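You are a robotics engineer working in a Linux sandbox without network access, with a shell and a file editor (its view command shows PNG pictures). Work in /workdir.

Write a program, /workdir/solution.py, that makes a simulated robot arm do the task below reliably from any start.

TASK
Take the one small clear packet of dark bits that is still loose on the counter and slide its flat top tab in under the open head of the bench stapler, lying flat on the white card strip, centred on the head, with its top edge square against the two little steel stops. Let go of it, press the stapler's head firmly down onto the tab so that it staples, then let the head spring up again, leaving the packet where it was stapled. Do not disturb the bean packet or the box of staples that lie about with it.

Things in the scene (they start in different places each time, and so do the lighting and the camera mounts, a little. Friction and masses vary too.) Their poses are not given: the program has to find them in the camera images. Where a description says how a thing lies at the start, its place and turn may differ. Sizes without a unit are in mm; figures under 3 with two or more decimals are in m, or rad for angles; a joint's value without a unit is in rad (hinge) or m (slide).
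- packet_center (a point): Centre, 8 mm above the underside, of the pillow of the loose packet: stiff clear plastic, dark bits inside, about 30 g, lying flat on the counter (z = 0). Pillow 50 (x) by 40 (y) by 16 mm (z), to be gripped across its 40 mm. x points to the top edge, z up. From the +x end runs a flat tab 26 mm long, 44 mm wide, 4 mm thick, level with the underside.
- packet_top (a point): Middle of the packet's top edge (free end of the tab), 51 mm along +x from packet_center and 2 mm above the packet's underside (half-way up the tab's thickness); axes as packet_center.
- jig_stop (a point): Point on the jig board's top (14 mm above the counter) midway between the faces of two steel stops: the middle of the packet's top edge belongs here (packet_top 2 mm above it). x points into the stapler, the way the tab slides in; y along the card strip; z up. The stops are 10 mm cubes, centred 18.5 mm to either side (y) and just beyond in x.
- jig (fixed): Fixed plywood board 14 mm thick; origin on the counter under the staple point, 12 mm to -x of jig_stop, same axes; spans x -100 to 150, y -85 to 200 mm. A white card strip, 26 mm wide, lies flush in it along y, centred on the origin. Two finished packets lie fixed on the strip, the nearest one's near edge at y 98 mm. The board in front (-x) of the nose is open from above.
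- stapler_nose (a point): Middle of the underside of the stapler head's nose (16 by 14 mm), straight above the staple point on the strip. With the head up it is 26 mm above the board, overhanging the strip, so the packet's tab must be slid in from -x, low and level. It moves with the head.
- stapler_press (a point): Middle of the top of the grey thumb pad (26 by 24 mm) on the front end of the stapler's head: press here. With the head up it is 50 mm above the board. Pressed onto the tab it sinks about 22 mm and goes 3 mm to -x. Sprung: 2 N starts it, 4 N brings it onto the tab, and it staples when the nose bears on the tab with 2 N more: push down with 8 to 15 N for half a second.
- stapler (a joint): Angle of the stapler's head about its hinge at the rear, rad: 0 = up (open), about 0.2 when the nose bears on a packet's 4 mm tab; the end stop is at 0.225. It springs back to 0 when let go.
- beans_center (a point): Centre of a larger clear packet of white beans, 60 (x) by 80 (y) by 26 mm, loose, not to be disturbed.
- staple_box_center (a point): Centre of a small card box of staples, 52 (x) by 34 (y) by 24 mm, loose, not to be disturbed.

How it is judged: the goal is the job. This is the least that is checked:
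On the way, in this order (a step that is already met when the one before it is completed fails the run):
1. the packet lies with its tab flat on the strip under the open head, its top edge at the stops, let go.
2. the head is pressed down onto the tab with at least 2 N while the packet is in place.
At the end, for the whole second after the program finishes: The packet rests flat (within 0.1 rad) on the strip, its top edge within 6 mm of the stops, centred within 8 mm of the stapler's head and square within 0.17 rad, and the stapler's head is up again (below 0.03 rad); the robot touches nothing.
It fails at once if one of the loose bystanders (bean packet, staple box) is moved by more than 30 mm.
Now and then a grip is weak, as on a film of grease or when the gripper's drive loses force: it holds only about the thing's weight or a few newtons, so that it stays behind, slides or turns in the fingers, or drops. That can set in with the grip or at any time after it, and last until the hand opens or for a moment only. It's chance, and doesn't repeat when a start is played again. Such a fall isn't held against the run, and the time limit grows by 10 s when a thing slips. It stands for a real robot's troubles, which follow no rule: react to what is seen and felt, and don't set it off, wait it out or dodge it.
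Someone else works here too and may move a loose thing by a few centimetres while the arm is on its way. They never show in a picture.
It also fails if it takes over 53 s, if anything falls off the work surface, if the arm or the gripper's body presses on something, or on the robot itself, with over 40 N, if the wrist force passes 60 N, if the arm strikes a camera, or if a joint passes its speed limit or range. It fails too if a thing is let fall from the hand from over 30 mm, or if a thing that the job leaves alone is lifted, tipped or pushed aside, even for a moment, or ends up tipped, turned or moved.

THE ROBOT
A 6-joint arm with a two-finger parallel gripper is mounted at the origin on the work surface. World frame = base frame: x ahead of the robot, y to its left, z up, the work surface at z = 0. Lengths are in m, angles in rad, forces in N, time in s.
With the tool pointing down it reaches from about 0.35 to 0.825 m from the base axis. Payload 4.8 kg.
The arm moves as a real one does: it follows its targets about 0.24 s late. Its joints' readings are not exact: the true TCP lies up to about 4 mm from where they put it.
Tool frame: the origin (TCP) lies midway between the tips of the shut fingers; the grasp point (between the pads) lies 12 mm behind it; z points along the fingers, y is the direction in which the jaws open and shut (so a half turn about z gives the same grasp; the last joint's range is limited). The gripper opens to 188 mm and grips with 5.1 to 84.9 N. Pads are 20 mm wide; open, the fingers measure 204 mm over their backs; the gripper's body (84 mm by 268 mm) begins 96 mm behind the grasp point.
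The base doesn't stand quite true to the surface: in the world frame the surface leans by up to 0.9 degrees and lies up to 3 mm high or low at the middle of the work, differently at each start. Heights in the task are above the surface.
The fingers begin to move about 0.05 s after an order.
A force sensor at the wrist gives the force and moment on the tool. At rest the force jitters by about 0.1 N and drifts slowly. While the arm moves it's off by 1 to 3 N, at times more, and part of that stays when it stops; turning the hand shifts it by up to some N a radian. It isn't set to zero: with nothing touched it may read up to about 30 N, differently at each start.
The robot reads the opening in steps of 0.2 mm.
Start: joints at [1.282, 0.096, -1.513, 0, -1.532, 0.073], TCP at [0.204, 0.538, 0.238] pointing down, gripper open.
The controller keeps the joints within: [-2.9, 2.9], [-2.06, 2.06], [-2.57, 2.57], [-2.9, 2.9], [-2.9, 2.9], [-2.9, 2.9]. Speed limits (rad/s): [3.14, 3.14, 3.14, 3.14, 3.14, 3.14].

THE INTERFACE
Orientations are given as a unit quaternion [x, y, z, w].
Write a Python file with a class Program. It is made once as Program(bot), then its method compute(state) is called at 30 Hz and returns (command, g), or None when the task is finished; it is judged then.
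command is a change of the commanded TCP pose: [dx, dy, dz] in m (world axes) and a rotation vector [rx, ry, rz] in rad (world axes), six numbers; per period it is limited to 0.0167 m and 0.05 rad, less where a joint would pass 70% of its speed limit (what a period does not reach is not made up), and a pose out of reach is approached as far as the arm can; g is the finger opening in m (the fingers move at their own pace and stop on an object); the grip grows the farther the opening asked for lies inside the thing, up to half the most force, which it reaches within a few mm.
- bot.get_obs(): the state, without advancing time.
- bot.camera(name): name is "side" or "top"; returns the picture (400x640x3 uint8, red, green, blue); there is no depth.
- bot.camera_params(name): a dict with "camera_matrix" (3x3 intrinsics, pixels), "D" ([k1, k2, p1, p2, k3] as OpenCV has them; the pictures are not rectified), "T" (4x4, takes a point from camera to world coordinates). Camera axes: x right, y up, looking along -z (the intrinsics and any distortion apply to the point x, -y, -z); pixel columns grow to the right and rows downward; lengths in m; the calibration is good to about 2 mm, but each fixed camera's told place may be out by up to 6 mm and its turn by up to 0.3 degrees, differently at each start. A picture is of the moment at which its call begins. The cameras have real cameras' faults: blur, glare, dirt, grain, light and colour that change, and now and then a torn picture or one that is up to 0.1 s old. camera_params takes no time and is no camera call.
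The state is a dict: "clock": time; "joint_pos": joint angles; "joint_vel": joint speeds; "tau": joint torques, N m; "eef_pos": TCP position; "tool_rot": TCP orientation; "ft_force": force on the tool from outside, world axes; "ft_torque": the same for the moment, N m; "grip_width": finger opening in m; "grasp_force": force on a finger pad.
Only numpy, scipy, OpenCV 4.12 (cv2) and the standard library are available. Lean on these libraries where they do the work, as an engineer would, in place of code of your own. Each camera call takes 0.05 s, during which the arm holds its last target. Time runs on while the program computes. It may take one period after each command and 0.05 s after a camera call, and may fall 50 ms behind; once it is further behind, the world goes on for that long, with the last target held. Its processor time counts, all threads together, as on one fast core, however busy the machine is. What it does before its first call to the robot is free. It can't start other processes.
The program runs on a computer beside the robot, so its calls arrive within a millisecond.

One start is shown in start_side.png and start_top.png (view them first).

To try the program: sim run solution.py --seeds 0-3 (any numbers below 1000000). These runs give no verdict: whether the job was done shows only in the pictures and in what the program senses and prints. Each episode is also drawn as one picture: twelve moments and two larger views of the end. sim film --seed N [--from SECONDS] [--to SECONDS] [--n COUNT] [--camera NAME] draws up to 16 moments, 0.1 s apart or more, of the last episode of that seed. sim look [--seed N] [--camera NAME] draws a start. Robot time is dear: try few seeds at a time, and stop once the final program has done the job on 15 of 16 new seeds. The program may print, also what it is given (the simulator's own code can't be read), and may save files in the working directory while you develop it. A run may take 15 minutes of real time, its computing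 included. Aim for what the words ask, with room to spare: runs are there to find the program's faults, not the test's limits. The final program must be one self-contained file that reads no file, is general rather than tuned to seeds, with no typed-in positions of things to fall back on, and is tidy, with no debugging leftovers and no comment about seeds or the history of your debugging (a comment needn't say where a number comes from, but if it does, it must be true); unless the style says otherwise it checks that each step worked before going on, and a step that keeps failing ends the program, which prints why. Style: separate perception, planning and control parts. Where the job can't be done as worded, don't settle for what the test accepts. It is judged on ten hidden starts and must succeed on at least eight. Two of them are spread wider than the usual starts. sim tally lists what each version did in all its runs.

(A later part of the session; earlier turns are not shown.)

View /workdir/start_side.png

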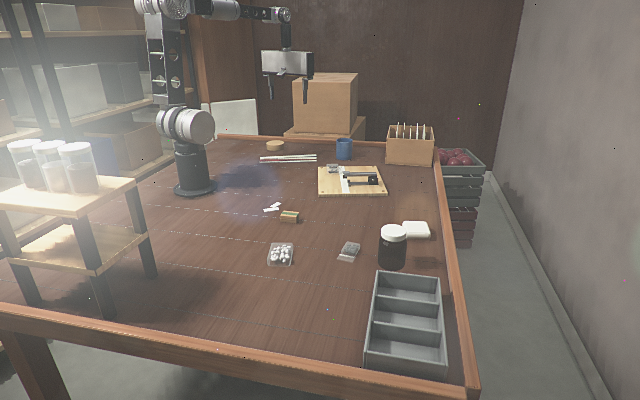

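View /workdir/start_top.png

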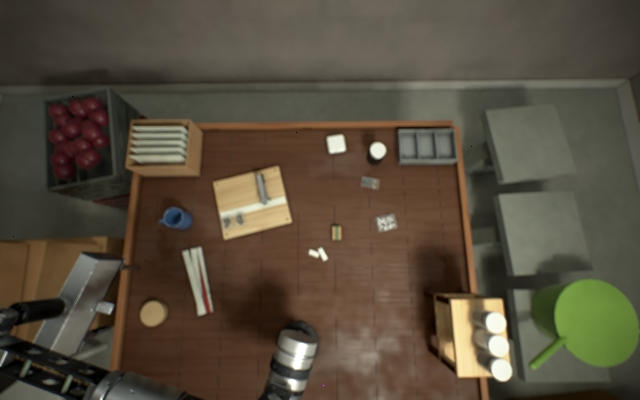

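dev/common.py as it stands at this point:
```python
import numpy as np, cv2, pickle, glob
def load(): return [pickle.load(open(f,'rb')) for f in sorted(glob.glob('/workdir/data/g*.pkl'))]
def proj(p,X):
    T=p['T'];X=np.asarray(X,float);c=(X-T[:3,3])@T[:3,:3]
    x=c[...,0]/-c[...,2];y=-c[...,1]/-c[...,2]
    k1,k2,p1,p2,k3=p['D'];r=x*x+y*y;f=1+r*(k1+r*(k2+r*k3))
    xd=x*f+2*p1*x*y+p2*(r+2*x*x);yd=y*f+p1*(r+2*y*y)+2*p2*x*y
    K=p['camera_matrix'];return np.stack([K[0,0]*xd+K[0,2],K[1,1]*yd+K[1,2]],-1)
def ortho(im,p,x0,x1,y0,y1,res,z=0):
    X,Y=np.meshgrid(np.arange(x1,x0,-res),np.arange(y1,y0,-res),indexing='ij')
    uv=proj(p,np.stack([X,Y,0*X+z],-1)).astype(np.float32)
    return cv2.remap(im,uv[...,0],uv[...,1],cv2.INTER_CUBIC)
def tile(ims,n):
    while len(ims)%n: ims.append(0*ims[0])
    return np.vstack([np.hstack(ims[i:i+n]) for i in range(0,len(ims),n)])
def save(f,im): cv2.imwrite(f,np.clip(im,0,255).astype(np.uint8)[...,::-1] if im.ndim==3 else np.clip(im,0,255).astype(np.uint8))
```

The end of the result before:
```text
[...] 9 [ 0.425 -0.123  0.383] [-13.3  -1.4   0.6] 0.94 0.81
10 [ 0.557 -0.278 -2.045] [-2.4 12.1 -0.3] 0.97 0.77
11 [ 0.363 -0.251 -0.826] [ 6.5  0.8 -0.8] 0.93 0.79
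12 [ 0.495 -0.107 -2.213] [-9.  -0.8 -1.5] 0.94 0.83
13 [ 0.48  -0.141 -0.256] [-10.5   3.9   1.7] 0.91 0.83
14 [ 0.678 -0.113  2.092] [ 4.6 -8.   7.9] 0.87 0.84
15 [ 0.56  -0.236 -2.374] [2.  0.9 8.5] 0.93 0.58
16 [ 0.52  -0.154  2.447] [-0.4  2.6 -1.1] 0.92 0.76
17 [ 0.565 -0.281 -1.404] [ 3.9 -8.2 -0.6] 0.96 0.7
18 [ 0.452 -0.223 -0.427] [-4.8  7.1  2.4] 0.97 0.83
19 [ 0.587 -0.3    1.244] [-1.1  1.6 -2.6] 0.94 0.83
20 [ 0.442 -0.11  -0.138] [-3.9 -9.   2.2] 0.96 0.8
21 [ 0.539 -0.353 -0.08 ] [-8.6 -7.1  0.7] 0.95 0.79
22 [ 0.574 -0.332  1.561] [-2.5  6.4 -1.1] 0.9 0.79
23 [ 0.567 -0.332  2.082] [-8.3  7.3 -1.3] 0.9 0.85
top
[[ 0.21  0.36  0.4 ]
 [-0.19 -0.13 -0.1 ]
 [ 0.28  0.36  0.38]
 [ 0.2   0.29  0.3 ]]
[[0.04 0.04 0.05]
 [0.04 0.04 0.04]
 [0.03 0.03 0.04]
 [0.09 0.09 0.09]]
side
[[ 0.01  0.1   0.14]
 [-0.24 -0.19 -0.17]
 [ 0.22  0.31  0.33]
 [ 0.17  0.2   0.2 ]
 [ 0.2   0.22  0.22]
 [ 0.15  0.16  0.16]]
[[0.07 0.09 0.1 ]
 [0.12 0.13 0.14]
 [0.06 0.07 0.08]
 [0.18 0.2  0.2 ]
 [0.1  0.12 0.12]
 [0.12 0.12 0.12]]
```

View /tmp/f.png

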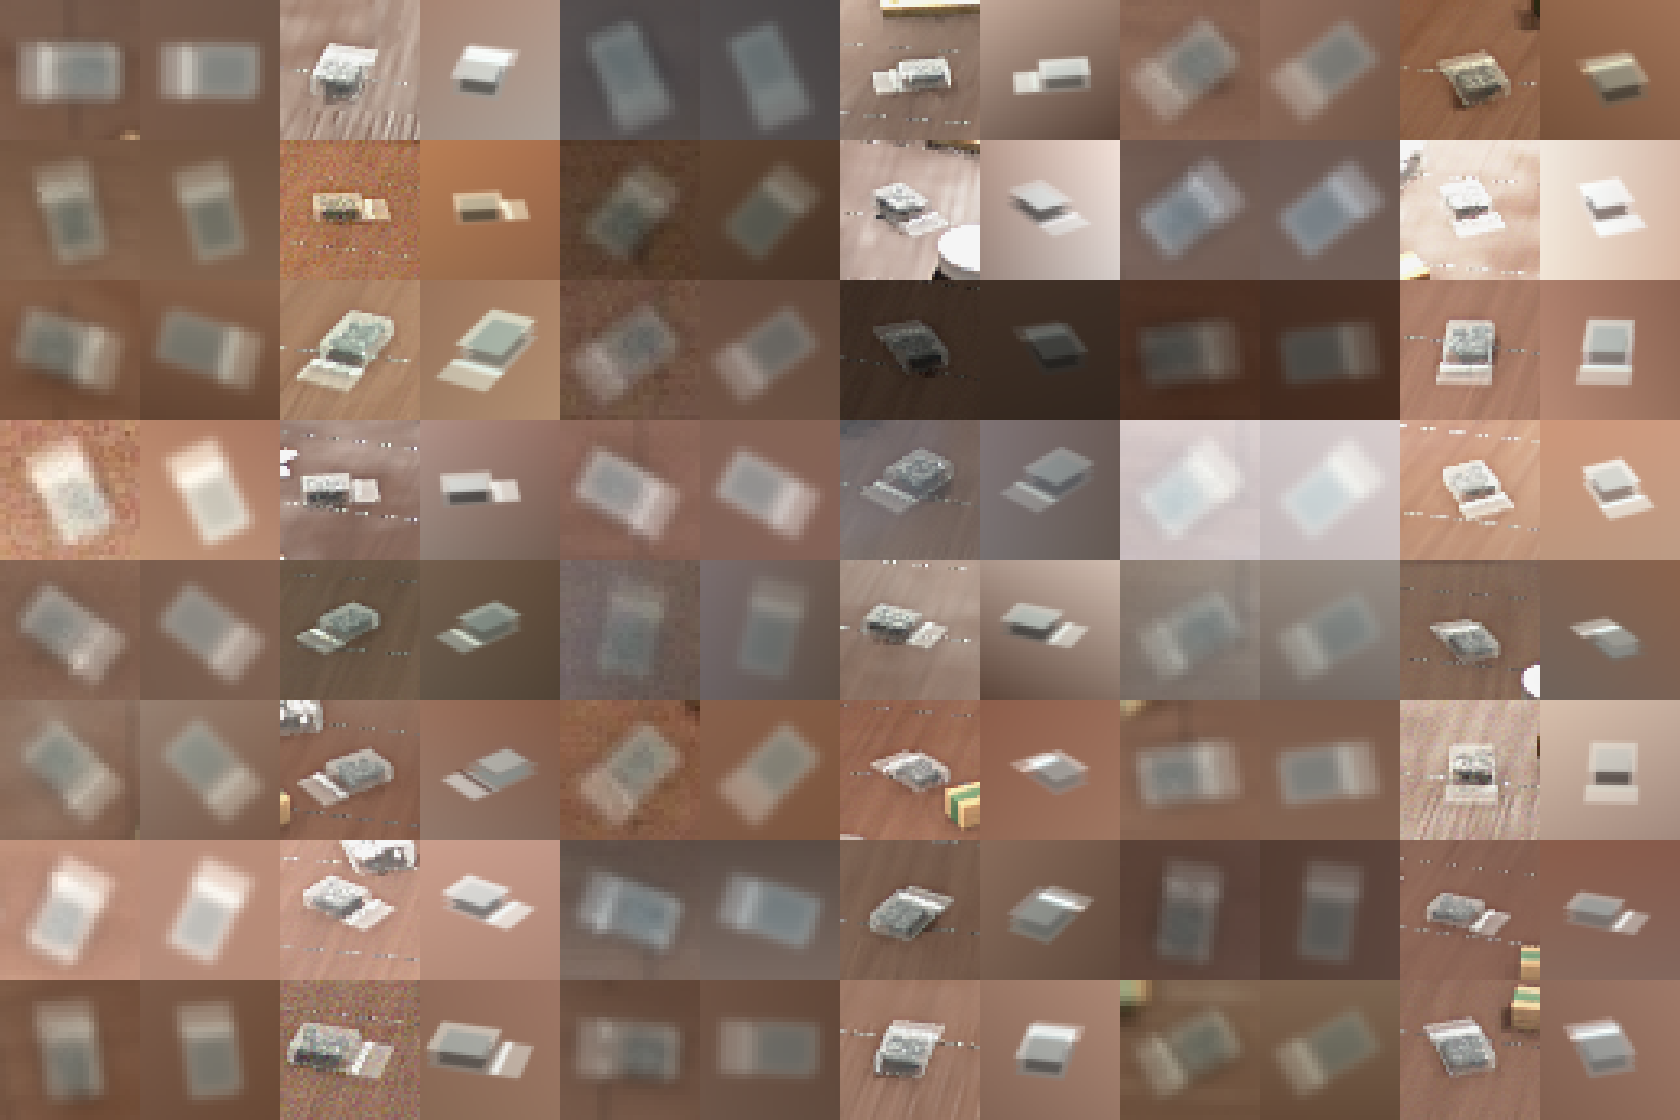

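```bash
cd /workdir/dev; cat > p0_head.py <<'E'
"""Staple the loose packet: find it, slide its tab under the stapler, let go, press the head.

The cameras place things only to about a centimetre, so the arm first feels the jig (board
top, front and sides of the stapler's head) and the cameras are corrected to agree with it.

Parts: geometry, perception, planning, control (Arm), and the job itself (Program).
"""
from collections import deque
from dataclasses import dataclass, replace

import cv2
import numpy as np
from scipy.optimize import least_squares
from scipy.spatial.transform import Rotation
from scipy.special import ndtr

cv2.setNumThreads(1)

# ------------------------------------------------------------------------------------------
# Geometry (m, rad)
# ------------------------------------------------------------------------------------------
BOARD_X, BOARD_Y, BOARD_TOP = (-0.100, 0.150), (-0.085, 0.200), 0.014
STOP_X = 0.012                      # faces of the stops, jig frame
PAD_TOP, PAD_WIDTH = 0.050, 0.024   # thumb pad: height over the board, width
PAD_FRONT = -0.013
PAD_SINK = 0.022                    # travel of the thumb pad down onto a tab
PILLOW_HALF_LENGTH, PILLOW_WIDTH, PILLOW_HEIGHT = 0.025, 0.040, 0.016
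TAB_END, TAB_WIDTH = 0.051, 0.044
SEAT_X = STOP_X - TAB_END           # packet centre when it lies at the stops, jig frame
FINGER_WIDTH, FINGER_THICKNESS = 0.020, 0.008
REACH = (0.30, 0.83)


class Failure(Exception):
    """A step went wrong and the job cannot go on."""


def wrap(angle):
    return (angle + np.pi) % (2 * np.pi) - np.pi


@dataclass(frozen=True)
class Pose:
    """A level frame: origin x, y, height z of the surface it lies on, and heading."""
    x: float
    y: float
    z: float
    yaw: float

    @property
    def xy(self):
        return np.array([self.x, self.y])

    @property
    def axes(self):
        c, s = np.cos(self.yaw), np.sin(self.yaw)
        return np.array([[c, s, 0.0], [-s, c, 0.0], [0.0, 0.0, 1.0]])

    def world(self, local):
        return np.asarray(local) @ self.axes + [self.x, self.y, self.z]

    def local(self, world):
        return (np.asarray(world) - [self.x, self.y, self.z]) @ self.axes.T

    def moved(self, dx=0.0, dy=0.0, dz=0.0):
        return Pose(*self.world([dx, dy, dz]), self.yaw)


def over_board(jig, points, margin=0.0):
    local = jig.local(points)
    x, y = local[..., 0], local[..., 1]
    return ((BOARD_X[0] - margin < x) & (x < BOARD_X[1] + margin)
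            & (BOARD_Y[0] - margin < y) & (y < BOARD_Y[1] + margin))


E
cat > p1_perc.py <<'E'
# ------------------------------------------------------------------------------------------
# Perception
# ------------------------------------------------------------------------------------------
class Camera:
    """A fixed camera's geometry; blur is the softness of its pictures in pixels."""

    def __init__(self, name, params, blur):
        self.name, self.blur = name, blur
        self.matrix = np.array(params["camera_matrix"], float)
        self.distortion = np.array(params["D"], float)
        pose = np.array(params["T"], float)
        self.rotation = pose[:3, :3] * [1, -1, -1]
        self.position = pose[:3, 3].copy()

    def project(self, points):
        local = (np.asarray(points, float) - self.position) @ self.rotation
        x, y = local[..., 0] / local[..., 2], local[..., 1] / local[..., 2]
        k1, k2, p1, p2, k3 = self.distortion
        r2 = x * x + y * y
        radial = 1 + r2 * (k1 + r2 * (k2 + r2 * k3))
        u = x * radial + 2 * p1 * x * y + p2 * (r2 + 2 * x * x)
        v = y * radial + 2 * p2 * x * y + p1 * (r2 + 2 * y * y)
        return np.stack([u, v], -1) * np.diag(self.matrix)[:2] + self.matrix[:2, 2]

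    def ground(self, pixels, z):
        """Where the pixels' rays meet the level z, and how that point moves per metre of z."""
        pixels = np.asarray(pixels, float)
        flat = cv2.undistortPoints(pixels.reshape(-1, 1, 2), self.matrix, self.distortion)[:, 0]
        rays = np.c_[flat, np.ones(len(flat))] @ self.rotation.T
        slope = (rays[:, :2] / rays[:, 2:]).reshape(pixels.shape)
        return self.position[:2] + slope * (z - self.position[2]), slope

    def sample(self, picture, points):
        pixels = self.project(points).astype(np.float32)
        return cv2.remap(picture, pixels[..., 0], pixels[..., 1], cv2.INTER_LINEAR,
                         borderMode=cv2.BORDER_REPLICATE)

    def correct(self, seen, true):
        """Shift the camera so that what it saw at one pose is seen at the other."""
        self.position += [true.x - seen.x, true.y - seen.y, true.z - seen.z]


def take_picture(bot, name):
    """Median of three frames at equal brightness: drops grain, flicker and torn frames."""
    frames = [bot.camera(name) for _ in range(3)]
    levels = [np.mean(cv2.mean(frame)[:3]) + 1e-3 for frame in frames]
    a, b, c = (cv2.convertScaleAbs(frame, alpha=np.median(levels) / level)
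               for frame, level in zip(frames, levels))
    return np.maximum(np.minimum(a, b), np.minimum(np.maximum(a, b), c)).astype(np.float32)


def level_grid(xs, ys, z):
    x, y = np.meshgrid(xs, ys, indexing="ij")
    return np.stack([x, y, np.full_like(x, z)], -1)


def board_brightness(picture):
    """High on the yellow plywood and the white strip, low on the red-brown counter."""
    return cv2.GaussianBlur(np.ascontiguousarray(picture[..., 1]), (0, 0), 0.7)


def find_jig(camera, picture):
    """The jig's board top: the bright rectangle of its size, its stapler facing the robot."""
    step, rim = 0.008, 0.024
    xs = np.arange(BOARD_X[0] - rim, BOARD_X[1] + rim, step)
    ys = np.arange(BOARD_Y[0] - rim, BOARD_Y[1] + rim, step)
    template = over_board(Pose(0, 0, 0, 0), level_grid(xs, ys, 0.0)).astype(np.float32)
    search_x, search_y = np.arange(0.0, 1.0, step), np.arange(-0.8, 0.8, step)
    brightness = board_brightness(picture)
    best_score, best = 0.0, None
    for yaw in np.arange(-0.9, 0.91, 0.06):
        frame = Pose(0.0, 0.0, BOARD_TOP, yaw)
        plan = camera.sample(brightness, frame.world(level_grid(search_x, search_y, 0.0)))
        _, score, _, (j, i) = cv2.minMaxLoc(cv2.matchTemplate(plan, template, cv2.TM_CCOEFF_NORMED))
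        if score > best_score:
            best_score, best = score, frame.moved(search_x[i] - xs[0], search_y[j] - ys[0])
    if best_score < 0.6:
        return None
    return fit_board(camera, picture, best, reach=0.016)


def fit_board(camera, picture, guess, reach):
    """Fit the board's outline to the edges found within reach of the guessed one."""
    (x0, x1), (y0, y1) = BOARD_X, BOARD_Y
    corners = np.array([[x0, y0, 0], [x1, y0, 0], [x1, y1, 0], [x0, y1, 0]])
    sides = np.roll(corners, -1, 0) - corners
    along = np.linspace(0.1, 0.9, 20)
    points = (corners[:, None] + along[:, None] * sides[:, None]).reshape(-1, 3)
    normals = np.cross(sides / np.linalg.norm(sides, axis=1, keepdims=True), [0, 0, 1])
    normals = np.repeat(normals, len(along), 0)
    offsets = np.arange(-reach, reach, 0.0005)
    brightness = board_brightness(picture)
    profiles = camera.sample(brightness, guess.world(points[:, None] + offsets[:, None] * normals[:, None]))
    fall = -np.gradient(cv2.GaussianBlur(profiles, (21, 1), 4), axis=1)
    edges = guess.world(points + offsets[fall.argmax(1), None] * normals)

    def misfit(q):
        return ((Pose(q[0], q[1], guess.z, q[2]).local(edges) - points) * normals).sum(1) - q[3]

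    q = least_squares(misfit, [guess.x, guess.y, guess.yaw, 0.0], loss="soft_l1", f_scale=0.001).x
    return Pose(q[0], q[1], guess.z, q[2])


# The packet is drawn as layers, each the outline of level rectangles:
# (x from, x to, width, heights), with the colour that the layer typically adds to the counter.
PILLOW = (-PILLOW_HALF_LENGTH, PILLOW_HALF_LENGTH, PILLOW_WIDTH)
BITS = (-0.018, 0.0185, 0.029)
TAB = (PILLOW_HALF_LENGTH, TAB_END, TAB_WIDTH, (0.003,))
SEAM = (0.028, 0.034, TAB_WIDTH, (0.004,))
PILLOW_BODY, BITS_BODY = (*PILLOW, (0.0, 0.008, 0.016)), (*BITS, (0.001, 0.007, 0.0125))
PACKET_LAYERS = {
    "top": [(PILLOW_BODY, (0.21, 0.36, 0.40)), (BITS_BODY, (-0.19, -0.13, -0.10)),
            (TAB, (0.28, 0.36, 0.38)), (SEAM, (0.20, 0.29, 0.30))],
    "side": [(PILLOW_BODY, (0.01, 0.10, 0.14)), (BITS_BODY, (-0.24, -0.19, -0.17)),
             (TAB, (0.22, 0.31, 0.33)), (SEAM, (0.17, 0.20, 0.20)),
             ((*PILLOW, (0.016,)), (0.20, 0.22, 0.22)), ((*BITS, (0.0125,)), (0.15, 0.16, 0.16))],
}
SURROUND = (-0.035, 0.061, 0.062, (0.0, 0.016))


class Window:
    """A square of pixels around a point of the surface, in which the packet can be drawn."""

    def __init__(self, camera, point):
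        self.camera, self.z = camera, point[2]
        self.centre = np.rint(camera.project(point)).astype(int)
        self.radius = int(0.075 * camera.matrix[0, 0] / np.linalg.norm(point - camera.position)) + 1
        span = np.arange(-self.radius, self.radius + 1)
        self.offsets = np.stack(np.meshgrid(span, span), -1)
        ground, slope = camera.ground(self.centre + self.offsets, self.z)
        r = self.radius
        self.pixel_size = np.stack([ground[r, r + 1] - ground[r, r], ground[r + 1, r] - ground[r, r]], 1)
        self.ground, self.slope = ground.reshape(-1, 2), slope.reshape(-1, 2)

    def cut(self, picture, extra=0):
        size = 2 * (self.radius + extra) + 1
        return cv2.getRectSubPix(picture, (size, size), tuple(self.centre.astype(float)))

    def draw(self, pose, shapes, keep=slice(None)):
        """Coverage (pixels x shapes) of the shapes of a packet lying at pose."""
        turn = pose.axes[:2, :2]
        soft = np.linalg.norm(turn @ self.pixel_size, axis=1) * self.camera.blur
        ground, slope = (self.ground[keep] - pose.xy) @ turn.T, self.slope[keep] @ turn.T
        layers = []
        for x0, x1, width, heights in shapes:
            local = ground + slope * np.array(heights)[:, None, None]
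            x, y = local[..., 0], np.abs(local[..., 1])
            cover = (ndtr((x - x0) / soft[0]) - ndtr((x - x1) / soft[0])) * ndtr((width / 2 - y) / soft[1])
            layers.append(cover.max(0))
        return np.stack(layers, 1)


def match_packet(camera, picture, point, radius, yaws, allowed):
    """Best match of the packet's typical look within radius of a point: (pose, correlation)."""
    window = Window(camera, point)
    shapes, colours = zip(*PACKET_LAYERS[camera.name])
    extra = int(radius / np.linalg.norm(window.pixel_size, axis=0).min()) + 1
    span = np.arange(-extra, extra + 1)
    places = camera.ground(window.centre + np.stack(np.meshgrid(span, span), -1), point[2])[0]
    places = np.dstack([places, np.full(places.shape[:2], point[2])])
    shift = point - places[extra, extra]
    valid = (np.linalg.norm(places - point, axis=2) <= radius) & allowed(places)
    region = window.cut(picture, extra)
    size = window.offsets.shape[:2]
    best_score, best = -1.0, None
    for yaw in yaws:
        pose = Pose(*point, yaw)
        template = (window.draw(pose, shapes) @ colours).reshape(*size, 3).astype(np.float32)
        mask = (window.draw(pose, [SURROUND]) > 0.5).reshape(size).astype(np.uint8)
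        scores = cv2.matchTemplate(region, template, cv2.TM_CCOEFF_NORMED, mask=mask)
        scores = np.where(valid & (scores <= 1), scores, -1.0)
        index = np.unravel_index(scores.argmax(), scores.shape)
        if scores[index] > best_score:
            best_score, best = scores[index], Pose(*(places[index] + shift), yaw)
    return best, best_score


def fit_packet(camera, picture, guess):
    """Refine a pose with the layers' colours left free: (pose, share of the contrast explained)."""
    window = Window(camera, guess.world([0.013, 0.0, 0.0]))
    shapes = [shape for shape, _ in PACKET_LAYERS[camera.name]]
    keep = window.draw(guess, [SURROUND])[:, 0] > 0.5
    seen = window.cut(picture).reshape(-1, 3)[keep]
    backdrop = np.c_[np.ones(keep.sum()), window.offsets.reshape(-1, 2)[keep]]

    def unexplained(basis):
        return (seen - basis @ np.linalg.lstsq(basis, seen, rcond=None)[0]).ravel()

    def misfit(q):
        return unexplained(np.c_[backdrop, window.draw(Pose(q[0], q[1], guess.z, q[2]), shapes, keep)])

    fit = least_squares(misfit, [guess.x, guess.y, guess.yaw], x_scale=[0.002, 0.002, 0.05],
                        method="lm", ftol=1e-3, max_nfev=40)
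    quality = 1 - 2 * fit.cost / (np.sum(unexplained(backdrop) ** 2) + 1e-6)
    return Pose(fit.x[0], fit.x[1], guess.z, wrap(fit.x[2])), quality


E
cat p0_head.py p1_perc.py > perc.py
cat > t1.py <<'E'
from common import *
from perc import *
import time
D=load();Tr=np.load('truth.npy')
class B:
    def __init__(s,d):s.d=d;s.k=0
    def camera(s,n):s.k+=1;return s.d[n][s.k%4]
Y=np.arange(24)*np.pi/12;ims=[]
for i,d in enumerate(D):
    top=Camera('top',d['top_p'],.94);side=Camera('side',d['side_p'],.5)
    t0=time.process_time();a=take_picture(B(d),'top');b=take_picture(B(d),'side');t1=time.process_time()
    jig=find_jig(top,a);t2=time.process_time()
    js=fit_board(side,b,fit_board(side,b,jig,.04),.02)
    def al(p):r=np.linalg.norm(p[...,:2],axis=-1);return (r>.3)&(r<.83)&~over_board(jig,p,.02)&(p[...,0]>.1)
    t2=time.process_time()
    p,s=match_packet(top,a,np.array([.55,-.15,0]),.5,Y,al);t3=time.process_time()
    p2,s2=match_packet(top,a,np.array([.55,-.15,0]),.5,Y,lambda q:al(q)&(np.linalg.norm(q[...,:2]-p.xy,axis=-1)>.05))
    _,sf=match_packet(top,a,p.world([0,0,0]),.04,p.yaw+np.pi+np.array([-.2,0,.2]),al)
    t4=time.process_time();f,q=fit_packet(top,a,p);t5=time.process_time()
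    ps,ss=match_packet(side,b,f.world([0,0,0]),.07,Y,al);fs,qs=fit_packet(side,b,ps);t6=time.process_time()
    e=lambda f:((np.array([f.x,f.y,0])-Tr[i]*[1,1,0])*1e3+[0,0,57.3*wrap(f.yaw-Tr[i][2])]).round(0)
    print(i,np.round([jig.x,jig.y,jig.yaw],3),np.round([(js.x-jig.x)*1e3,(js.y-jig.y)*1e3,(js.yaw-jig.yaw)*57.3],1),e(f),np.round([s,s2,sf,q,fit_packet(top,a,p2)[1]],2),p2.xy.round(2),e(fs),np.round([ss,qs],2),np.round([t1-t0,t2-t1,t3-t2,t5-t4,t6-t5],2))
E
OMP_NUM_THREADS=1 python3 t1.py
```

```text
0 [ 0.617  0.019 -0.295] [-7.7  4.2  0.9] [ 0. -0.  0.] [0.95 0.75 0.64 0.97 0.67] [ 0.37 -0.52] [-5.  1.  1.] [0.84 0.82] [0.03 0.2  2.03 0.02 0.46]
1 [0.472 0.188 0.268] [  8.9 -22.2  -0.2] [ 0. -0.  0.] [0.91 0.69 0.72 0.97 0.61] [ 0.61 -0.22] [  9. -18.  -4.] [0.84 0.8 ] [0.02 0.13 1.97 0.02 0.27]
2 [0.497 0.087 0.048] [  6.5 -16.3   0.3] [-0. -0.  0.] [0.9  0.74 0.55 0.92 0.73] [ 0.64 -0.22] [  7. -11.  -2.] [0.84 0.8 ] [0.01 0.11 1.9  0.01 0.4 ]
3 [ 0.567  0.192 -0.26 ] [-3.  -1.3  0.7] [ 0.  0. -0.] [0.92 0.69 0.57 0.96 0.7 ] [ 0.34 -0.07] [-2.  3.  0.] [0.82 0.78] [0.01 0.11 2.33 0.02 0.29]
4 [ 0.586  0.115 -0.247] [-6.  -0.3  1.1] [-0. -0.  1.] [0.92 0.73 0.59 0.88 0.73] [ 0.48 -0.31] [-5.  0.  3.] [0.6  0.68] [0.01 0.11 2.36 0.01 0.41]
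5 [ 0.545  0.085 -0.135] [-3.2  5.9  1.3] [-0. -0.  0.] [0.96 0.7  0.72 0.96 0.58] [ 0.37 -0.51] [-0. -1.  0.] [0.72 0.84] [0.01 0.16 2.06 0.01 0.29]
6 [ 0.484  0.217 -0.163] [-3.4 12.1  1.3] [ 0. -0. -0.] [0.92 0.77 0.6  0.95 0.69] [ 0.62 -0.22] [-1. -4. -0.] [0.81 0.74] [0.01 0.1  1.94 0.02 0.37]
7 [ 0.584  0.08  -0.072] [ 5.2  5.7 -0.4] [0. 0. 0.] [0.91 0.71 0.5  0.9  0.7 ] [ 0.41 -0.28] [ 1.  6. -3.] [0.83 0.73] [0.01 0.1  2.19 0.01 0.31]
8 [0.487 0.113 0.168] [  1.9 -15.6   0.6] [0. 0. 0.] [0.95 0.71 0.6  0.96 0.74] [ 0.42 -0.37] [ 0. -5.  0.] [0.82 0.83] [0.01 0.1  1.92 0.01 0.4 ]
9 [0.538 0.177 0.159] [-12.5  -6.4   0.4] [-0. -0. -0.] [0.89 0.72 0.71 0.91 0.63] [ 0.4  -0.31] [-13.  -1.   0.] [0.84 0.82] [0.01 0.17 2.14 0.01 0.28]
10 [ 0.567  0.027 -0.216] [-4.2 19.4  0.4] [ 0. -0. -0.] [0.96 0.72 0.74 0.96 0.63] [ 0.48 -0.17] [-2. 12. -1.] [0.8  0.76] [0.01 0.11 1.88 0.01 0.35]
11 [ 0.475  0.129 -0.282] [  4.2 -14.    0.6] [ 1. -0.  5.] [0.74 0.69 0.39 0.71 0.57] [ 0.48 -0.61] [ 7.  0. -0.] [0.84 0.79] [0.01 0.11 1.82 0.01 0.31]
12 [ 0.491  0.209 -0.196] [-12.5 -22.7   0.8] [0. 0. 0.] [0.92 0.74 0.64 0.93 0.76] [ 0.44 -0.35] [-9. -1. -1.] [0.79 0.81] [0.01 0.12 1.87 0.01 0.27]
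13 [ 0.519  0.195 -0.147] [-11.2   5.8   0.2] [ 0. -0.  1.] [0.87 0.72 0.46 0.87 0.68] [ 0.62 -0.2 ] [-10.   4.   2.] [0.83 0.82] [0.01 0.1  1.86 0.01 0.27]
14 [0.535 0.156 0.22 ] [  2.3 -23.3   0.1] [-336.   55.  149.] [0.69 0.69 0.56 0.72 0.69] [ 0.45 -0.34] [-310.  -29.   13.] [0.54 0.53] [0.01 0.1  1.86 0.02 0.33]
15 [ 0.551  0.059 -0.275] [ 1.9 -8.1  0.3] [-0.  0.  0.] [0.9  0.71 0.62 0.92 0.72] [ 0.47 -0.13] [  2. -11.   0.] [0.86 0.82] [0.01 0.15 1.94 0.01 0.3 ]
16 [ 0.513  0.19  -0.094] [  0.1 -19.3   0.6] [-0. -0. -0.] [0.88 0.73 0.71 0.89 0.7 ] [ 0.48 -0.34] [-0.  2. -1.] [0.81 0.75] [0.01 0.11 1.88 0.01 0.28]
17 [ 0.56   0.088 -0.082] [ 2.7 -3.8  1. ] [ 0. -0. -0.] [0.94 0.7  0.65 0.96 0.7 ] [ 0.4  -0.16] [ 4. -9. -1.] [0.66 0.67] [0.01 0.12 1.92 0.01 0.32]
18 [ 0.514  0.093 -0.251] [-4.3 14.2  1. ] [0. 0. 0.] [0.94 0.73 0.67 0.97 0.67] [ 0.6  -0.25] [-5.  7.  2.] [0.85 0.82] [0.01 0.11 1.86 0.01 0.31]
19 [0.5   0.139 0.016] [  4.2 -18.4  -0. ] [-0.  0.  0.] [0.9  0.7  0.71 0.92 0.7 ] [ 0.47 -0.39] [-1.  1. -2.] [0.85 0.82] [0.01 0.11 1.89 0.01 0.34]
20 [ 0.504  0.226 -0.26 ] [ -9.1 -22.4   0.9] [ 0.  0. -0.] [0.94 0.72 0.57 0.96 0.75] [ 0.43 -0.35] [-4. -9.  2.] [0.81 0.81] [0.01 0.1  2.05 0.01 0.35]
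21 [ 0.594  0.038 -0.247] [ -6.5 -18.   -1.1] [-0.  0.  0.] [0.95 0.73 0.6  0.95 0.66] [ 0.64 -0.25] [-9. -7.  1.] [0.82 0.76] [0.01 0.1  1.87 0.01 0.39]
22 [ 0.486 -0.023  0.088] [-2.9  4.3  0.1] [ 0. -0.  0.] [0.92 0.69 0.61 0.89 0.75] [ 0.57 -0.27] [-2.  6. -1.] [0.85 0.8 ] [0.01 0.1  1.91 0.01 0.35]
23 [ 0.61   0.038 -0.236] [-8.3  1.3  0.4] [-0. -0. -0.] [0.88 0.77 0.48 0.9  0.69] [ 0.73 -0.21] [-8.  7. -1.] [0.89 0.84] [0.01 0.11 1.97 0.01 0.36]
```

```bash
cd /workdir/dev; python3 - <<'E'
s=open('p1_perc.py').read()
i=s.index('def match_packet')
s=s[:i]+'''def match_packet(camera, picture, point, radius, yaws, allowed, count):
    """The few places within radius of a point that look most like the packet, as poses."""
    window = Window(camera, point)
    shapes, colours = zip(*PACKET_LAYERS[camera.name])
    extra = int(radius / np.linalg.norm(window.pixel_size, axis=0).min()) + 1
    span = np.arange(-extra, extra + 1)
    places = camera.ground(window.centre + np.stack(np.meshgrid(span, span), -1), point[2])[0]
    places += point[:2] - places[extra, extra]
    places = np.dstack([places, np.full(places.shape[:2], point[2])])

    region = window.cut(picture, extra)
    backdrop = cv2.medianBlur(region.astype(np.uint8), 2 * window.radius - 1)
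    contrast = (region - backdrop) @ TONE_AND_TINT
    energy = np.sum(contrast ** 2, axis=2)
    size = window.offsets.shape[:2]
    scores = []
    for yaw in yaws:
        pose = Pose(*point, yaw)
        mask = window.draw(pose, [SURROUND])[:, 0] > 0.5
        template = window.draw(pose, shapes) @ colours @ TONE_AND_TINT
        template = (template - template[mask].mean(0)) * mask[:, None]
        template = (template / np.linalg.norm(template)).reshape(*size, 2).astype(np.float32)
        mask = mask.reshape(size).astype(np.float32)
        power = np.maximum(cv2.matchTemplate(energy, mask, cv2.TM_CCORR), 4 * mask.sum())
        scores.append(cv2.matchTemplate(contrast, template, cv2.TM_CCORR) / np.sqrt(power))
    turns, scores = np.argmax(scores, 0), np.max(scores, 0)
    scores[(np.linalg.norm(places - point, axis=2) > radius) | ~allowed(places)] = 0
    poses = []
    while len(poses) < count and scores.max() > 0:
        index = np.unravel_index(scores.argmax(), scores.shape)
        poses.append(Pose(*places[index], yaws[turns[index]]))
        scores[np.linalg.norm(places - places[index], axis=2) < 0.02] = 0
    return poses


def fit_packet(camera, picture, guess):
    """Refine a pose with the layers' colours left free: (pose, likeness from 0 to 1)."""
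    window = Window(camera, guess.world([0.013, 0.0, 0.0]))
    shapes, colours = zip(*PACKET_LAYERS[camera.name])
    keep = window.draw(guess, [SURROUND])[:, 0] > 0.5
    seen = window.cut(picture).reshape(-1, 3)[keep] @ TONE_AND_TINT
    backdrop = np.c_[np.ones(keep.sum()), window.offsets.reshape(-1, 2)[keep]]

    def rest(values, basis):
        return (values - basis @ np.linalg.lstsq(basis, values, rcond=None)[0]).ravel()

    def layers(q):
        return window.draw(Pose(q[0], q[1], guess.z, q[2]), shapes, keep)

    fit = least_squares(lambda q: rest(seen, np.c_[backdrop, layers(q)]), [guess.x, guess.y, guess.yaw],
                        x_scale=[0.002, 0.002, 0.05], method="lm", ftol=1e-3, max_nfev=40)
    seen, typical = rest(seen, backdrop), rest(layers(fit.x) @ colours @ TONE_AND_TINT, backdrop)
    explained = 1 - 2 * fit.cost / (seen @ seen + 1e-6)
    correlation = seen @ typical / (np.linalg.norm(seen) * np.linalg.norm(typical) + 1e-6)
    return Pose(fit.x[0], fit.x[1], guess.z, wrap(fit.x[2])), explained,correlation


'''
s=s.replace('''SURROUND = (-0.035, 0.061, 0.062, (0.0, 0.016))
''','''SURROUND = (-0.035, 0.061, 0.062, (0.0, 0.016))
TONE_AND_TINT = np.array([[1 / 3, -1.5], [1 / 3, 0.75], [1 / 3, 0.75]], np.float32)
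''')
open('p1_perc.py','w').write(s)
E
cat p0_head.py p1_perc.py > perc.py
cat > t1.py <<'E'
from common import *
import perc
from perc import *
import time,sys
D=load();Tr=np.load('truth.npy')
class B:
    def __init__(s,d):s.d=d;s.k=0
    def camera(s,n):s.k+=1;return s.d[n][s.k%4]
Y=np.arange(24)*np.pi/12;ims=[]
for k in(.7,1.5,2.5):
  perc.TONE_AND_TINT[:,1]=[-k,k/2,k/2];R=[];print('k',k)
  for i,d in enumerate(D):
    top=Camera('top',d['top_p'],.94);side=Camera('side',d['side_p'],.5)
    a=take_picture(B(d),'top');b=take_picture(B(d),'side')
    jig=find_jig(top,a)
    def al(p):r=np.linalg.norm(p[...,:2],axis=-1);return (r>.3)&(r<.83)&~over_board(jig,p,.02)&(p[...,0]>.1)
    t2=time.process_time()
    P=match_packet(top,a,np.array([.55,-.15,0]),.5,Y,al,8);t3=time.process_time()
    F=[fit_packet(top,a,p) for p in P];t4=time.process_time()
    ok=lambda f,t:np.linalg.norm(f.xy-Tr[i][:2])<t and abs(wrap(f.yaw-Tr[i][2]))<.2
    g=[j for j,f in enumerate(F) if ok(f[0],.005)]
    bad=np.max([f[1:] for j,f in enumerate(F) if j not in g],0)
    P=match_packet(side,b,np.array([*Tr[i][:2],0]),.07,Y,al,3);FS=[fit_packet(side,b,p) for p in P];t5=time.process_time()
    gs=[j for j,f in enumerate(FS) if ok(f[0],.022)]
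    bs=np.max([(0,0)]+[f[1:] for j,f in enumerate(FS) if j not in gs],0)
    R.append(np.r_[g[0],F[g[0]][1:],bad,gs[0],FS[gs[0]][1:],bs,57.3*abs(wrap(FS[gs[0]][0].yaw-F[g[0]][0].yaw)),t3-t2,t4-t3,t5-t4] if g and gs else np.full(14,np.nan))
  np.set_printoptions(precision=2,suppress=True,linewidth=150)
  if k==1.5:print(np.array(R))
  print(np.min(R,0),np.mean(R,0),np.max(R,0),sep='\n')
E
OMP_NUM_THREADS=1 python3 t1.py
```

```text
k 0.7
[0.   0.72 0.81 0.66 0.65 0.   0.67 0.65 0.   0.   0.   0.44 0.23 0.2 ]
[0.62 0.92 0.95 0.81 0.72 0.   0.79 0.85 0.5  0.53 1.56 0.53 0.35 0.33]
[3.   0.97 0.98 0.91 0.81 0.   0.85 0.91 0.69 0.68 5.3  0.66 0.57 0.46]
k 1.5
[[1.   0.97 0.97 0.68 0.72 0.   0.83 0.87 0.54 0.59 1.33 0.61 0.6  0.49]
 [0.   0.97 0.9  0.91 0.81 0.   0.81 0.85 0.62 0.66 3.64 0.63 0.4  0.35]
 [0.   0.94 0.96 0.71 0.66 0.   0.83 0.88 0.   0.   0.49 0.59 0.5  0.56]
 [0.   0.97 0.97 0.77 0.74 0.   0.77 0.86 0.5  0.58 0.39 0.59 0.32 0.26]
 [0.   0.89 0.94 0.75 0.73 0.   0.69 0.67 0.31 0.41 2.25 0.57 0.31 0.32]
 [1.   0.97 0.98 0.69 0.72 0.   0.83 0.75 0.41 0.48 1.01 0.57 0.43 0.41]
 [0.   0.95 0.97 0.78 0.69 0.   0.81 0.87 0.49 0.54 0.59 0.62 0.4  0.38]
 [0.   0.9  0.95 0.81 0.71 0.   0.77 0.86 0.61 0.63 2.02 0.6  0.41 0.42]
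 [0.   0.96 0.98 0.71 0.63 0.   0.86 0.9  0.84 0.81 0.54 0.6  0.4  0.51]
 [0.   0.9  0.93 0.85 0.8  0.   0.82 0.86 0.51 0.54 0.08 0.63 0.29 0.32]
 [0.   0.97 0.97 0.88 0.82 0.   0.76 0.85 0.54 0.56 0.29 0.59 0.24 0.38]
 [0.   0.78 0.86 0.74 0.69 0.   0.84 0.87 0.55 0.5  3.5  0.61 0.55 0.36]
 [0.   0.94 0.96 0.84 0.76 0.   0.82 0.85 0.6  0.68 1.96 0.66 0.37 0.34]
 [0.   0.87 0.92 0.84 0.57 0.   0.84 0.87 0.59 0.55 0.35 0.67 0.44 0.49]
 [0.   0.9  0.9  0.72 0.6  0.   0.84 0.89 0.56 0.64 1.29 0.64 0.27 0.38]
 [0.   0.94 0.96 0.8  0.67 0.   0.85 0.89 0.75 0.73 0.04 0.66 0.4  0.48]
 [0.   0.93 0.94 0.83 0.81 0.   0.82 0.87 0.62 0.72 4.24 0.68 0.46 0.37]
 [0.   0.97 0.98 0.85 0.8  0.   0.64 0.69 0.35 0.47 0.51 0.68 0.41 0.48]
 [0.   0.97 0.98 0.87 0.84 0.   0.86 0.91 0.57 0.62 2.14 0.62 0.36 0.3 ]
 [0.   0.94 0.96 0.85 0.81 0.   0.83 0.88 0.64 0.66 2.33 0.63 0.47 0.46]
 [0.   0.96 0.98 0.71 0.67 0.   0.83 0.88 0.72 0.78 2.61 0.61 0.41 0.41]
 [0.   0.96 0.98 0.72 0.61 0.   0.73 0.85 0.42 0.59 0.7  0.62 0.33 0.56]
 [0.   0.92 0.95 0.81 0.75 0.   0.82 0.89 0.68 0.46 0.72 0.75 0.43 0.49]
 [0.   0.93 0.95 0.59 0.59 0.   0.86 0.91 0.68 0.5  0.26 0.58 0.4  0.45]]
[0.   0.78 0.86 0.59 0.57 0.   0.64 0.67 0.   0.   0.04 0.57 0.24 0.26]
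[0.08 0.93 0.95 0.78 0.72 0.   0.81 0.85 0.55 0.57 1.39 0.63 0.4  0.42]
[1.   0.97 0.98 0.91 0.84 0.   0.86 0.91 0.84 0.81 4.24 0.75 0.6  0.56]
k 2.5
[0.   0.85 0.89 0.52 0.6  0.   0.62 0.71 0.48 0.56 0.02 0.48 0.22 0.24]
[0.29 0.94 0.96 0.79 0.77 0.   0.82 0.86 0.67 0.67 1.34 0.57 0.34 0.44]
[3.   0.98 0.98 0.9  0.89 0.   0.89 0.92 0.81 0.81 4.95 0.68 0.51 0.69]
```

```bash
cd /workdir/dev; cat > exp_tail.py <<'E'
import pickle,time
class Program:
    def __init__(s,bot):
        s.bot=bot;s.log=[];s.gen=s.run();s.g=0.0;s.tag='';s.pics={}
    def compute(s,st):
        s.st=st;s.p=np.array(st['eef_pos']);s.f=np.array(st['ft_force'])
        d=next(s.gen,None)
        if d is None:
            pickle.dump((s.log,s.pics,s.jig,{n:s.bot.camera_params(n) for n in('top','side')}),open('/workdir/data/exp.pkl','wb'));return None
        s.c+=d[:3];s.yaw+=d[5]
        s.log.append((s.tag,st,s.c.copy(),s.g,s.yaw));return d,s.g
    def wait(s,t):
        for _ in range(int(t*30)):yield np.zeros(6)
    def move(s,p,yaw=None,v=.35):
        d=np.r_[p-s.c,0,0,0 if yaw is None else yaw-s.yaw]
        n=int(30*max(np.linalg.norm(d[:3])/v,abs(d[5])/1.4))+1
        for w in np.convolve(np.ones(n)/n,np.ones(8)/8):yield d*w
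    def probe(s,u,dist,v,th):
        f0=s.f.copy()
        for _ in range(int(dist/v*30)):
            if (f0-s.f)@u>th:break
            yield np.r_[u*v/30,0,0,0]
        s.hit=s.p.copy();print(s.tag,s.jig.local(s.p).round(4),s.jig.local(s.c).round(4))
    def snap(s,k):s.pics[k]={n:take_picture(s.bot,n) for n in('top','side')}
    def run(s):
        b=s.bot;top=Camera('top',b.camera_params('top'),.94);s.snap('start');a=s.pics['start']['top']
        j=s.jig=find_jig(top,a)
        s.c=s.p.copy();R=Rotation.from_quat(s.st['tool_rot']).as_matrix();s.yaw=np.arctan2(R[1,0],R[0,0])
        s.tag='go';yield from s.move(j.world([-.045,0,.09]),j.yaw)
        yield from s.move(j.world([-.045,0,.015]),v=.2);yield from s.wait(.7)
        s.snap('board')
        s.tag='z';yield from s.probe(np.array([0,0,-1.]),.03,.012,4)
        z=s.hit[2]-j.z
        s.tag='zb';yield from s.move(j.world([-.045,0,z+.042]),v=.2);yield from s.wait(.6)
        s.tag='x';yield from s.probe(j.axes[0],.04,.012,4)
        x=j.local(s.hit)[0]
        s.tag='xb';yield from s.move(j.world([x-.006,0,z+.042]),v=.2);s.g=.06;yield from s.wait(.8)
        yield from s.move(j.world([x+.023,0,z+.036]),v=.2);yield from s.wait(.6)
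        s.tag='y';f0=s.f.copy()
        while s.g>.01 and abs((s.f-f0)@j.axes[1])<3:
            s.g-=.0007;yield np.zeros(6)
        w=s.st['grip_width'];sg=np.sign((s.f-f0)@j.axes[1]);print(w,sg);s.g=.06;yield from s.wait(.3)
        y=sg*(w-.024)/2
        yield from s.move(j.world([x+.023,y,z+.036]),v=.2);yield from s.wait(.5)
        s.tag='y2';f0=s.f.copy();s.g=.04
        while s.g>.015 and abs((s.f-f0)@j.axes[1])<8:
            s.g-=.0005;yield np.zeros(6)
        s.g=.06;s.tag='up';yield from s.wait(.3)
        yield from s.move(j.world([x+.023,y,z+.065]),v=.2);s.g=0;yield from s.wait(.9)
        s.snap('pad')
        s.tag='press';yield from s.probe(np.array([0,0,-1.]),.05,.015,9)
        yield from s.wait(.5)
        s.tag='rise';yield from s.move(j.world([x+.023,y,z+.12]),v=.1);yield from s.wait(.4)
        s.snap('high')
E
cat p0_head.py p1_perc.py exp_tail.py > exp.py; cd ..; sim run dev/exp.py --seeds 0
cd dev; cat > l1.py <<'E'
import pickle,numpy as np,sys
from exp import *
import __main__
class U(pickle.Unpickler):
    def find_class(s,m,n): return Pose if n=='Pose' else super().find_class(m,n)
log,pics,j,cp=U(open('../data/exp.pkl','rb')).load()
np.set_printoptions(precision=1,suppress=True,linewidth=170)
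f0=log[0][1]['ft_force']
for k,(t,st,c,g,yaw) in enumerate(log):
    if k%3==0 or t in('y','y2','zb','xb'):print(t,'%.2f'%st['clock'],j.local(c)*1e3,j.local(st['eef_pos'])*1e3,j.axes@(st['ft_force']-f0),'%.1f %.1f %.1f'%(g*1e3,st['grip_width']*1e3,st['grasp_force']))
E
python3 l1.py
```

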